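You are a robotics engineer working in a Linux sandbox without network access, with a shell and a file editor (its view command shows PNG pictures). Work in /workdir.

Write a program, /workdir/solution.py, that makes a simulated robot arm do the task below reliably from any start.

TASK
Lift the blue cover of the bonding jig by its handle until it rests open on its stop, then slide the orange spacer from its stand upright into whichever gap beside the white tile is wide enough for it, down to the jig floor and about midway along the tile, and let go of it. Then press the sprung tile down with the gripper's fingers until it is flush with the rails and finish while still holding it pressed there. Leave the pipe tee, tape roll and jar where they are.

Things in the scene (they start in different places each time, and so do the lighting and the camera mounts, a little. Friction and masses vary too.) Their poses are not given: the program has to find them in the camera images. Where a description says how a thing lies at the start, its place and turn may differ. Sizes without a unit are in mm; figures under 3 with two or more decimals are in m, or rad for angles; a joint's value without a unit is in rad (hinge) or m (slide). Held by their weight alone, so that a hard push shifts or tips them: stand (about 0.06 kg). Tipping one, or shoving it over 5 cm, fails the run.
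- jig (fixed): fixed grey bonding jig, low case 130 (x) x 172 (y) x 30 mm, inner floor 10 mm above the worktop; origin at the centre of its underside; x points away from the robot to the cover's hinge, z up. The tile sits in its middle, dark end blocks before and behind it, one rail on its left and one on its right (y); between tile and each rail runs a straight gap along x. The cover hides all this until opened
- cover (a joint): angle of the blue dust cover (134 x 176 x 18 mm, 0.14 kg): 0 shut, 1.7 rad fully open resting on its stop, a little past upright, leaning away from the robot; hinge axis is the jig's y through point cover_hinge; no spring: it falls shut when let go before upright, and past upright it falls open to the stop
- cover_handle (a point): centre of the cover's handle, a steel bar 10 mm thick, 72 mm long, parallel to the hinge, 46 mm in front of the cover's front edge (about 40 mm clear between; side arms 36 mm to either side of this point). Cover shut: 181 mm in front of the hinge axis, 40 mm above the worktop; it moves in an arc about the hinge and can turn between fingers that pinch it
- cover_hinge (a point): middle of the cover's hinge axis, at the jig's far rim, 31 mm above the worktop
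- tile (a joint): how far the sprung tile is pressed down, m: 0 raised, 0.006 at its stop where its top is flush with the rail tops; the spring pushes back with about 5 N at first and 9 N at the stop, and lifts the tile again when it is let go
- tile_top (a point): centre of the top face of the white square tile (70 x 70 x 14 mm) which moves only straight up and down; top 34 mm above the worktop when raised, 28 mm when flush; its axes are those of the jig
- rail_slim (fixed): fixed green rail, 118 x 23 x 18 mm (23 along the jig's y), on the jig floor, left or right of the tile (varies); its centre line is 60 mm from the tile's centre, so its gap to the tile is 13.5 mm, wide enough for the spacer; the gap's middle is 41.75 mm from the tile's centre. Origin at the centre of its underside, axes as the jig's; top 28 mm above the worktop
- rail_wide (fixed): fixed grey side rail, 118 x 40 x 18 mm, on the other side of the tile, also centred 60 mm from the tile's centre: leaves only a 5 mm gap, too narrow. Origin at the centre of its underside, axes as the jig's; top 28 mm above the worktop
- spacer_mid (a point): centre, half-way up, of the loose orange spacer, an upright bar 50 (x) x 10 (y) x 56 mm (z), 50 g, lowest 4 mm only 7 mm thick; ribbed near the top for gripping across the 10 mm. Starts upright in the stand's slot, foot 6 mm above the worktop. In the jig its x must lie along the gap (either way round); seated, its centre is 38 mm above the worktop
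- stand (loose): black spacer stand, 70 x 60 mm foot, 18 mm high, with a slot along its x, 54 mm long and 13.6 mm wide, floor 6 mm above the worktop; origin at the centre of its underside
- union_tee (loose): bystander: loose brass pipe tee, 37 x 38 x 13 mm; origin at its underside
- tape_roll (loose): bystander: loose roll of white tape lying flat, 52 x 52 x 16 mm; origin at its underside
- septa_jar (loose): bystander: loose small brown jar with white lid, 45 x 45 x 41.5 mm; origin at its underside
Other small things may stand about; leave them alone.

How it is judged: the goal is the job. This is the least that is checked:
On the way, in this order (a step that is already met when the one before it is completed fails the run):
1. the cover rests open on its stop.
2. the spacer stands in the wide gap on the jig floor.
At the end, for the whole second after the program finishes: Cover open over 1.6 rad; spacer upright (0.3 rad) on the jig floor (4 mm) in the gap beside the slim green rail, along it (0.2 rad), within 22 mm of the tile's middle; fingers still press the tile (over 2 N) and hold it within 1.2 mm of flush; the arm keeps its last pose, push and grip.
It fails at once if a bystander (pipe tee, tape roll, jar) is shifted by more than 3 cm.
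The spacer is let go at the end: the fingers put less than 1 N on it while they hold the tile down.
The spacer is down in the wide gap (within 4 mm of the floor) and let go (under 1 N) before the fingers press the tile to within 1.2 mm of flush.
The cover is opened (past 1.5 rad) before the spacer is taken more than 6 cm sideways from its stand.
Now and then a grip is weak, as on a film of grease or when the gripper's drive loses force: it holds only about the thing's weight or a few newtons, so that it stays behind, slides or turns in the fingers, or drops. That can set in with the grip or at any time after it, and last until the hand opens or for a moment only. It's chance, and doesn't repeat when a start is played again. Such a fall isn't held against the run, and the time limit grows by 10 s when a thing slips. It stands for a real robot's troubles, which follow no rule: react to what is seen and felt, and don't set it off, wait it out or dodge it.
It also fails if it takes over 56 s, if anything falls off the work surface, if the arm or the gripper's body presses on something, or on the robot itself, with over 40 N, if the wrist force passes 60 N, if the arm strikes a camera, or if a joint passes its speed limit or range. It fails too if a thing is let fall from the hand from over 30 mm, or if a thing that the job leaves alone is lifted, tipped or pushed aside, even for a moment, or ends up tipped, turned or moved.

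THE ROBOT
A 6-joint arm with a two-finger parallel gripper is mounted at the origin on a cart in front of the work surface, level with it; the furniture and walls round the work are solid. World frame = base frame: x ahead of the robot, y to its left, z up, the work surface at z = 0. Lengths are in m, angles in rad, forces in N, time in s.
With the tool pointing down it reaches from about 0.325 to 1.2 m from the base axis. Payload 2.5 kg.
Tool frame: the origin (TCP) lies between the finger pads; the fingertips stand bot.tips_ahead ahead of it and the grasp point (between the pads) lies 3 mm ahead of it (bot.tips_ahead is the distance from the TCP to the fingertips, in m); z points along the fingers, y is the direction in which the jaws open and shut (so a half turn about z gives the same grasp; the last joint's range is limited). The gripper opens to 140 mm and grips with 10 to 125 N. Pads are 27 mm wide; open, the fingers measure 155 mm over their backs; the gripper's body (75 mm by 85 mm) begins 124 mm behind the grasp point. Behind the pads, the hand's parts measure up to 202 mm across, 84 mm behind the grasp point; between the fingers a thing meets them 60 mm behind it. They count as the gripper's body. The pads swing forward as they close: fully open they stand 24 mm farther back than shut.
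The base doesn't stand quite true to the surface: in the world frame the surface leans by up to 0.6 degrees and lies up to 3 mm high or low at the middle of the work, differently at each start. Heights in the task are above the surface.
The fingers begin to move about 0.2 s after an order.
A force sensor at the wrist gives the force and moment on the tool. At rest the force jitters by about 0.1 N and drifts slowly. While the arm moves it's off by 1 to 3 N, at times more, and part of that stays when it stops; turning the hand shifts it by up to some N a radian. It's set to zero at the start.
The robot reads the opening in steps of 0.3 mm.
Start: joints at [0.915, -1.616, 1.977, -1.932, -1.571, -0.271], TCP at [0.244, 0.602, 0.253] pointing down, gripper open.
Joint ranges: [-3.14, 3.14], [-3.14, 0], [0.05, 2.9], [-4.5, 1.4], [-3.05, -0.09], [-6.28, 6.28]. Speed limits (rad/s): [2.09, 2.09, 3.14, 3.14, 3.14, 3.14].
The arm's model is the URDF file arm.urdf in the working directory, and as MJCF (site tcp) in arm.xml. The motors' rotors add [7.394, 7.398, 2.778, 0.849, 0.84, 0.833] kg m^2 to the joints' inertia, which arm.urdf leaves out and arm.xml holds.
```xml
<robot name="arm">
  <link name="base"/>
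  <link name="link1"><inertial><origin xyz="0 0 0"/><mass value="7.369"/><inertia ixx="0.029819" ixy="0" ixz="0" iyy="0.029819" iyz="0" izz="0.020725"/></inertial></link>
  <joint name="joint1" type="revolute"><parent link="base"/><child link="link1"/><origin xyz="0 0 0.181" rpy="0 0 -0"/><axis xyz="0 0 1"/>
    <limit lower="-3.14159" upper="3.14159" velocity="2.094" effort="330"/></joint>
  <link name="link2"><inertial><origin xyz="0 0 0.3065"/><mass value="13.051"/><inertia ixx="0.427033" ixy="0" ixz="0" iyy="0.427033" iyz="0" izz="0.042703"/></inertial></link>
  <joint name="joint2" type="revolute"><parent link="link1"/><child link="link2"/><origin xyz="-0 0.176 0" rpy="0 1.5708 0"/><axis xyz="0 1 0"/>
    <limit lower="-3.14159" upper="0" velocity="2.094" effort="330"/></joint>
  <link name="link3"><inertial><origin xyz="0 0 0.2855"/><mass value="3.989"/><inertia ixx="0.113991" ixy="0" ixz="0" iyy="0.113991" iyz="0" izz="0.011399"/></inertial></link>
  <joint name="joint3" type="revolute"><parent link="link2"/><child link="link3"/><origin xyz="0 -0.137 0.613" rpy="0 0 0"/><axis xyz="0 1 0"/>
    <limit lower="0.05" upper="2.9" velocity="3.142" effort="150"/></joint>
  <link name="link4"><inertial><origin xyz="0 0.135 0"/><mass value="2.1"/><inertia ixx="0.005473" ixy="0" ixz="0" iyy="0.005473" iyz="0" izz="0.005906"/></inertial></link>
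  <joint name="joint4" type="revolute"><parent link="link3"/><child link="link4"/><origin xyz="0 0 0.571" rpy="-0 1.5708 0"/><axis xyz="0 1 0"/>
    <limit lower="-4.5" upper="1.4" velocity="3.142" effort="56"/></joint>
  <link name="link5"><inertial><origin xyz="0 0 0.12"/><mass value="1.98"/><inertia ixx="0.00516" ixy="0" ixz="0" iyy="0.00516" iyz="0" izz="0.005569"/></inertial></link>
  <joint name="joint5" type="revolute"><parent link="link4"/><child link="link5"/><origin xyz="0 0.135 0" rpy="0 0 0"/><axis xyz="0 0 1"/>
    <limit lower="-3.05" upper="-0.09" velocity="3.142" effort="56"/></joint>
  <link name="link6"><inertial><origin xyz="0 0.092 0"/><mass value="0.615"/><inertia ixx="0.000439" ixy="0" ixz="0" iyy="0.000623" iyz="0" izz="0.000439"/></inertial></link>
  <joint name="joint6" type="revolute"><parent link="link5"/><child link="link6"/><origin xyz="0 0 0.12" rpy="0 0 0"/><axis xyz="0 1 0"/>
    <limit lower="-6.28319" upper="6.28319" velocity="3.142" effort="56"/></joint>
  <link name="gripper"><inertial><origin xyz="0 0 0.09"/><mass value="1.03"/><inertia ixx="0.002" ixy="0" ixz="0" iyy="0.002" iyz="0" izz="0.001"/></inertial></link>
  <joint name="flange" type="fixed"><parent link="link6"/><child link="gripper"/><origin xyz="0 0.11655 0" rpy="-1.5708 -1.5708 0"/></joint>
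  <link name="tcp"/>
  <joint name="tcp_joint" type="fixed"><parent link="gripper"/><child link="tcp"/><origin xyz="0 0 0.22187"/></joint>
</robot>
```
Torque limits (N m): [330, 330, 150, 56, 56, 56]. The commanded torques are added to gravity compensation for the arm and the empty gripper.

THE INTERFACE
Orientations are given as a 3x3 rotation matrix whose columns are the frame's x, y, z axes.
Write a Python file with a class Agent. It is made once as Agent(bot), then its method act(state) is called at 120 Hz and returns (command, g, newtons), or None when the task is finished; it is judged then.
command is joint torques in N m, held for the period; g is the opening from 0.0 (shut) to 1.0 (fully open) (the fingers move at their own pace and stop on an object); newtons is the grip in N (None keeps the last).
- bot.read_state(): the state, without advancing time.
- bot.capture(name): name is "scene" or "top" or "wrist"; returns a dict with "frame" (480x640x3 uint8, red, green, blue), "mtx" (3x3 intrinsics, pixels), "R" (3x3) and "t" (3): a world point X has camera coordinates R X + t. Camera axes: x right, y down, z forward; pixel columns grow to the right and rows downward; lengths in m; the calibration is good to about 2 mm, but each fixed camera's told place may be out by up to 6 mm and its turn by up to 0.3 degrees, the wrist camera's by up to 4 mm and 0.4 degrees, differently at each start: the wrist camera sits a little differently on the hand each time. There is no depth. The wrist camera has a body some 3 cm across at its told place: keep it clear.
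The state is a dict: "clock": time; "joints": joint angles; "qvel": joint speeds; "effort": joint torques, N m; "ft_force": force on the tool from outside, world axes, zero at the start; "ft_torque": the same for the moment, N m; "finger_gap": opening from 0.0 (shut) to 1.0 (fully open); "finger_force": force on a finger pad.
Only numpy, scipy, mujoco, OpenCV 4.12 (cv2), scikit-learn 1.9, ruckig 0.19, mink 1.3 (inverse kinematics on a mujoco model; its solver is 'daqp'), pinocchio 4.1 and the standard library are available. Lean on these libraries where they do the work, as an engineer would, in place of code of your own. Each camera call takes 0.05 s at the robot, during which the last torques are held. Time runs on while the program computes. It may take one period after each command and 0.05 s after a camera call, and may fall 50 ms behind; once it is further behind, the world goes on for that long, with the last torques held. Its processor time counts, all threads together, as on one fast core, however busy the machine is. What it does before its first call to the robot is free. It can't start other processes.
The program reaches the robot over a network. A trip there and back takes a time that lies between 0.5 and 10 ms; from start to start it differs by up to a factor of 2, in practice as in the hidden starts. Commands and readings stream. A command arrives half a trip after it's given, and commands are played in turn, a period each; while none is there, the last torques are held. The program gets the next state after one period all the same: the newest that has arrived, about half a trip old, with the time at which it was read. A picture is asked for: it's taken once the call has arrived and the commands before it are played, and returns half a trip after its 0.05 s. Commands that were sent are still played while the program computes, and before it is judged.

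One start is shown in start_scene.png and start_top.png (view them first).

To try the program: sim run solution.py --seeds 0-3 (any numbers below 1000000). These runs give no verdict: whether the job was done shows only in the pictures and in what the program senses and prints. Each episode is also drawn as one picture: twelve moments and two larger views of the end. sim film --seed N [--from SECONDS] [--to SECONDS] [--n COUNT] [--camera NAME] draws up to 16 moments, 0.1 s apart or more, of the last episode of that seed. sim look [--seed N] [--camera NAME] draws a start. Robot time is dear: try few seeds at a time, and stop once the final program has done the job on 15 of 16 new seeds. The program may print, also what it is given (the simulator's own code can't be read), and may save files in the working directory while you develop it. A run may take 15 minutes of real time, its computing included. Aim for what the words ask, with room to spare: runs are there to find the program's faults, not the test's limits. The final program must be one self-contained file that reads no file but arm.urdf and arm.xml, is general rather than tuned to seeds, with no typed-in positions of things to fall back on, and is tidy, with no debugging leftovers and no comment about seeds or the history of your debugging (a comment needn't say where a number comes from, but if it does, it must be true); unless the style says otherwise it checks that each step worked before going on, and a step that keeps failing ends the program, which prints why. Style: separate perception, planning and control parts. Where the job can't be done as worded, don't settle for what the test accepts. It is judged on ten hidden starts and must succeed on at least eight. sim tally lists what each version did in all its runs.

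View /workdir/start_scene.png

View /workdir/start_top.png

```bash
cd /workdir; ls -la; cat arm.xml; sim --help; nproc; python -V
```

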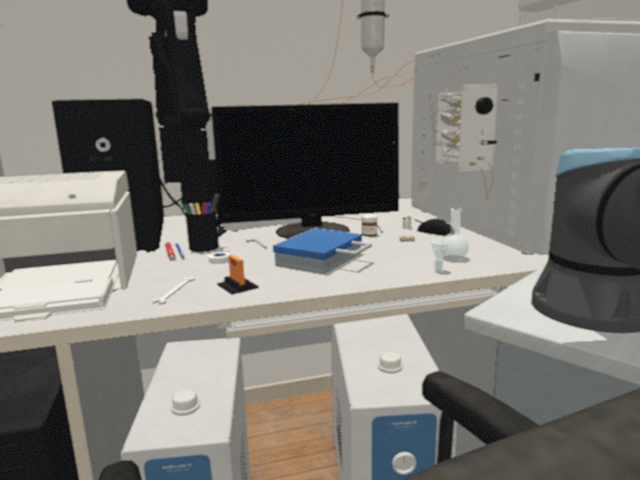

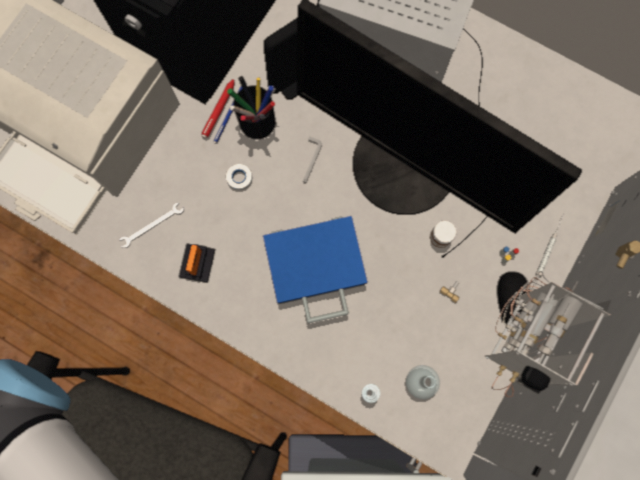

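```text
total 844
drwxr-xr-x  3 agent agent   4096 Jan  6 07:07 .
drwxr-xr-x 23 root  root    4096 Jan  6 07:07 ..
-rw-r--r--  1 agent agent   2862 Jan  1  1970 arm.urdf
-rw-r--r--  1 agent agent   1916 Jan  1  1970 arm.xml
drwxr-xr-x  2 agent agent   4096 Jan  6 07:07 pics
-rw-r--r--  1 agent agent 455808 Jan  1  1970 start_scene.png
-rw-r--r--  1 agent agent 385012 Jan  1  1970 start_top.png
<mujoco model="arm">
  <compiler angle="radian" eulerseq="XYZ"/>
  <worldbody>
    <body name="link1" pos="0 0 0.181" euler="0 0 -0">
      <joint name="joint1" axis="0 0 1" range="-3.14159 3.14159" armature="7.39"/>
      <inertial pos="0 0 0" mass="7.369" fullinertia="0.029819 0.029819 0.020725 0 0 0"/>
      <body name="link2" pos="-0 0.176 0" euler="0 1.5708 0">
        <joint name="joint2" axis="0 1 0" range="-3.14159 0" armature="7.4"/>
        <inertial pos="0 0 0.3065" mass="13.051" fullinertia="0.427033 0.427033 0.042703 0 0 0"/>
        <body name="link3" pos="0 -0.137 0.613" euler="0 0 0">
          <joint name="joint3" axis="0 1 0" range="0.05 2.9" armature="2.78"/>
          <inertial pos="0 0 0.2855" mass="3.989" fullinertia="0.113991 0.113991 0.011399 0 0 0"/>
          <body name="link4" pos="0 0 0.571" euler="-0 1.5708 0">
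            <joint name="joint4" axis="0 1 0" range="-4.5 1.4" armature="0.849"/>
            <inertial pos="0 0.135 0" mass="2.1" fullinertia="0.005473 0.005473 0.005906 0 0 0"/>
            <body name="link5" pos="0 0.135 0" euler="0 0 0">
              <joint name="joint5" axis="0 0 1" range="-3.05 -0.09" armature="0.84"/>
              <inertial pos="0 0 0.12" mass="1.98" fullinertia="0.00516 0.00516 0.005569 0 0 0"/>
              <body name="link6" pos="0 0 0.12" euler="0 0 0">
                <joint name="joint6" axis="0 1 0" range="-6.28319 6.28319" armature="0.833"/>
                <inertial pos="0 0.092 0" mass="0.615" fullinertia="0.000439 0.000623 0.000439 0 0 0"/>
                <body name="gripper" pos="0 0.11655 0" euler="-1.5708 -1.5708 0">
                  <inertial pos="0 0 0.090" mass="1.03" diaginertia="0.002 0.002 0.001"/>
                  <site name="tcp" pos="0 0 0.22187"/>
                </body>
              </body>
            </body>
          </body>
        </body>
      </body>
    </body>
  </worldbody>
</mujoco>usage: sim [-h] {run,look,film,tally} ...

positional arguments:
  {run,look,film,tally}

options:
  -h, --help            show this help message and exit
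4
Python 3.13.15
```

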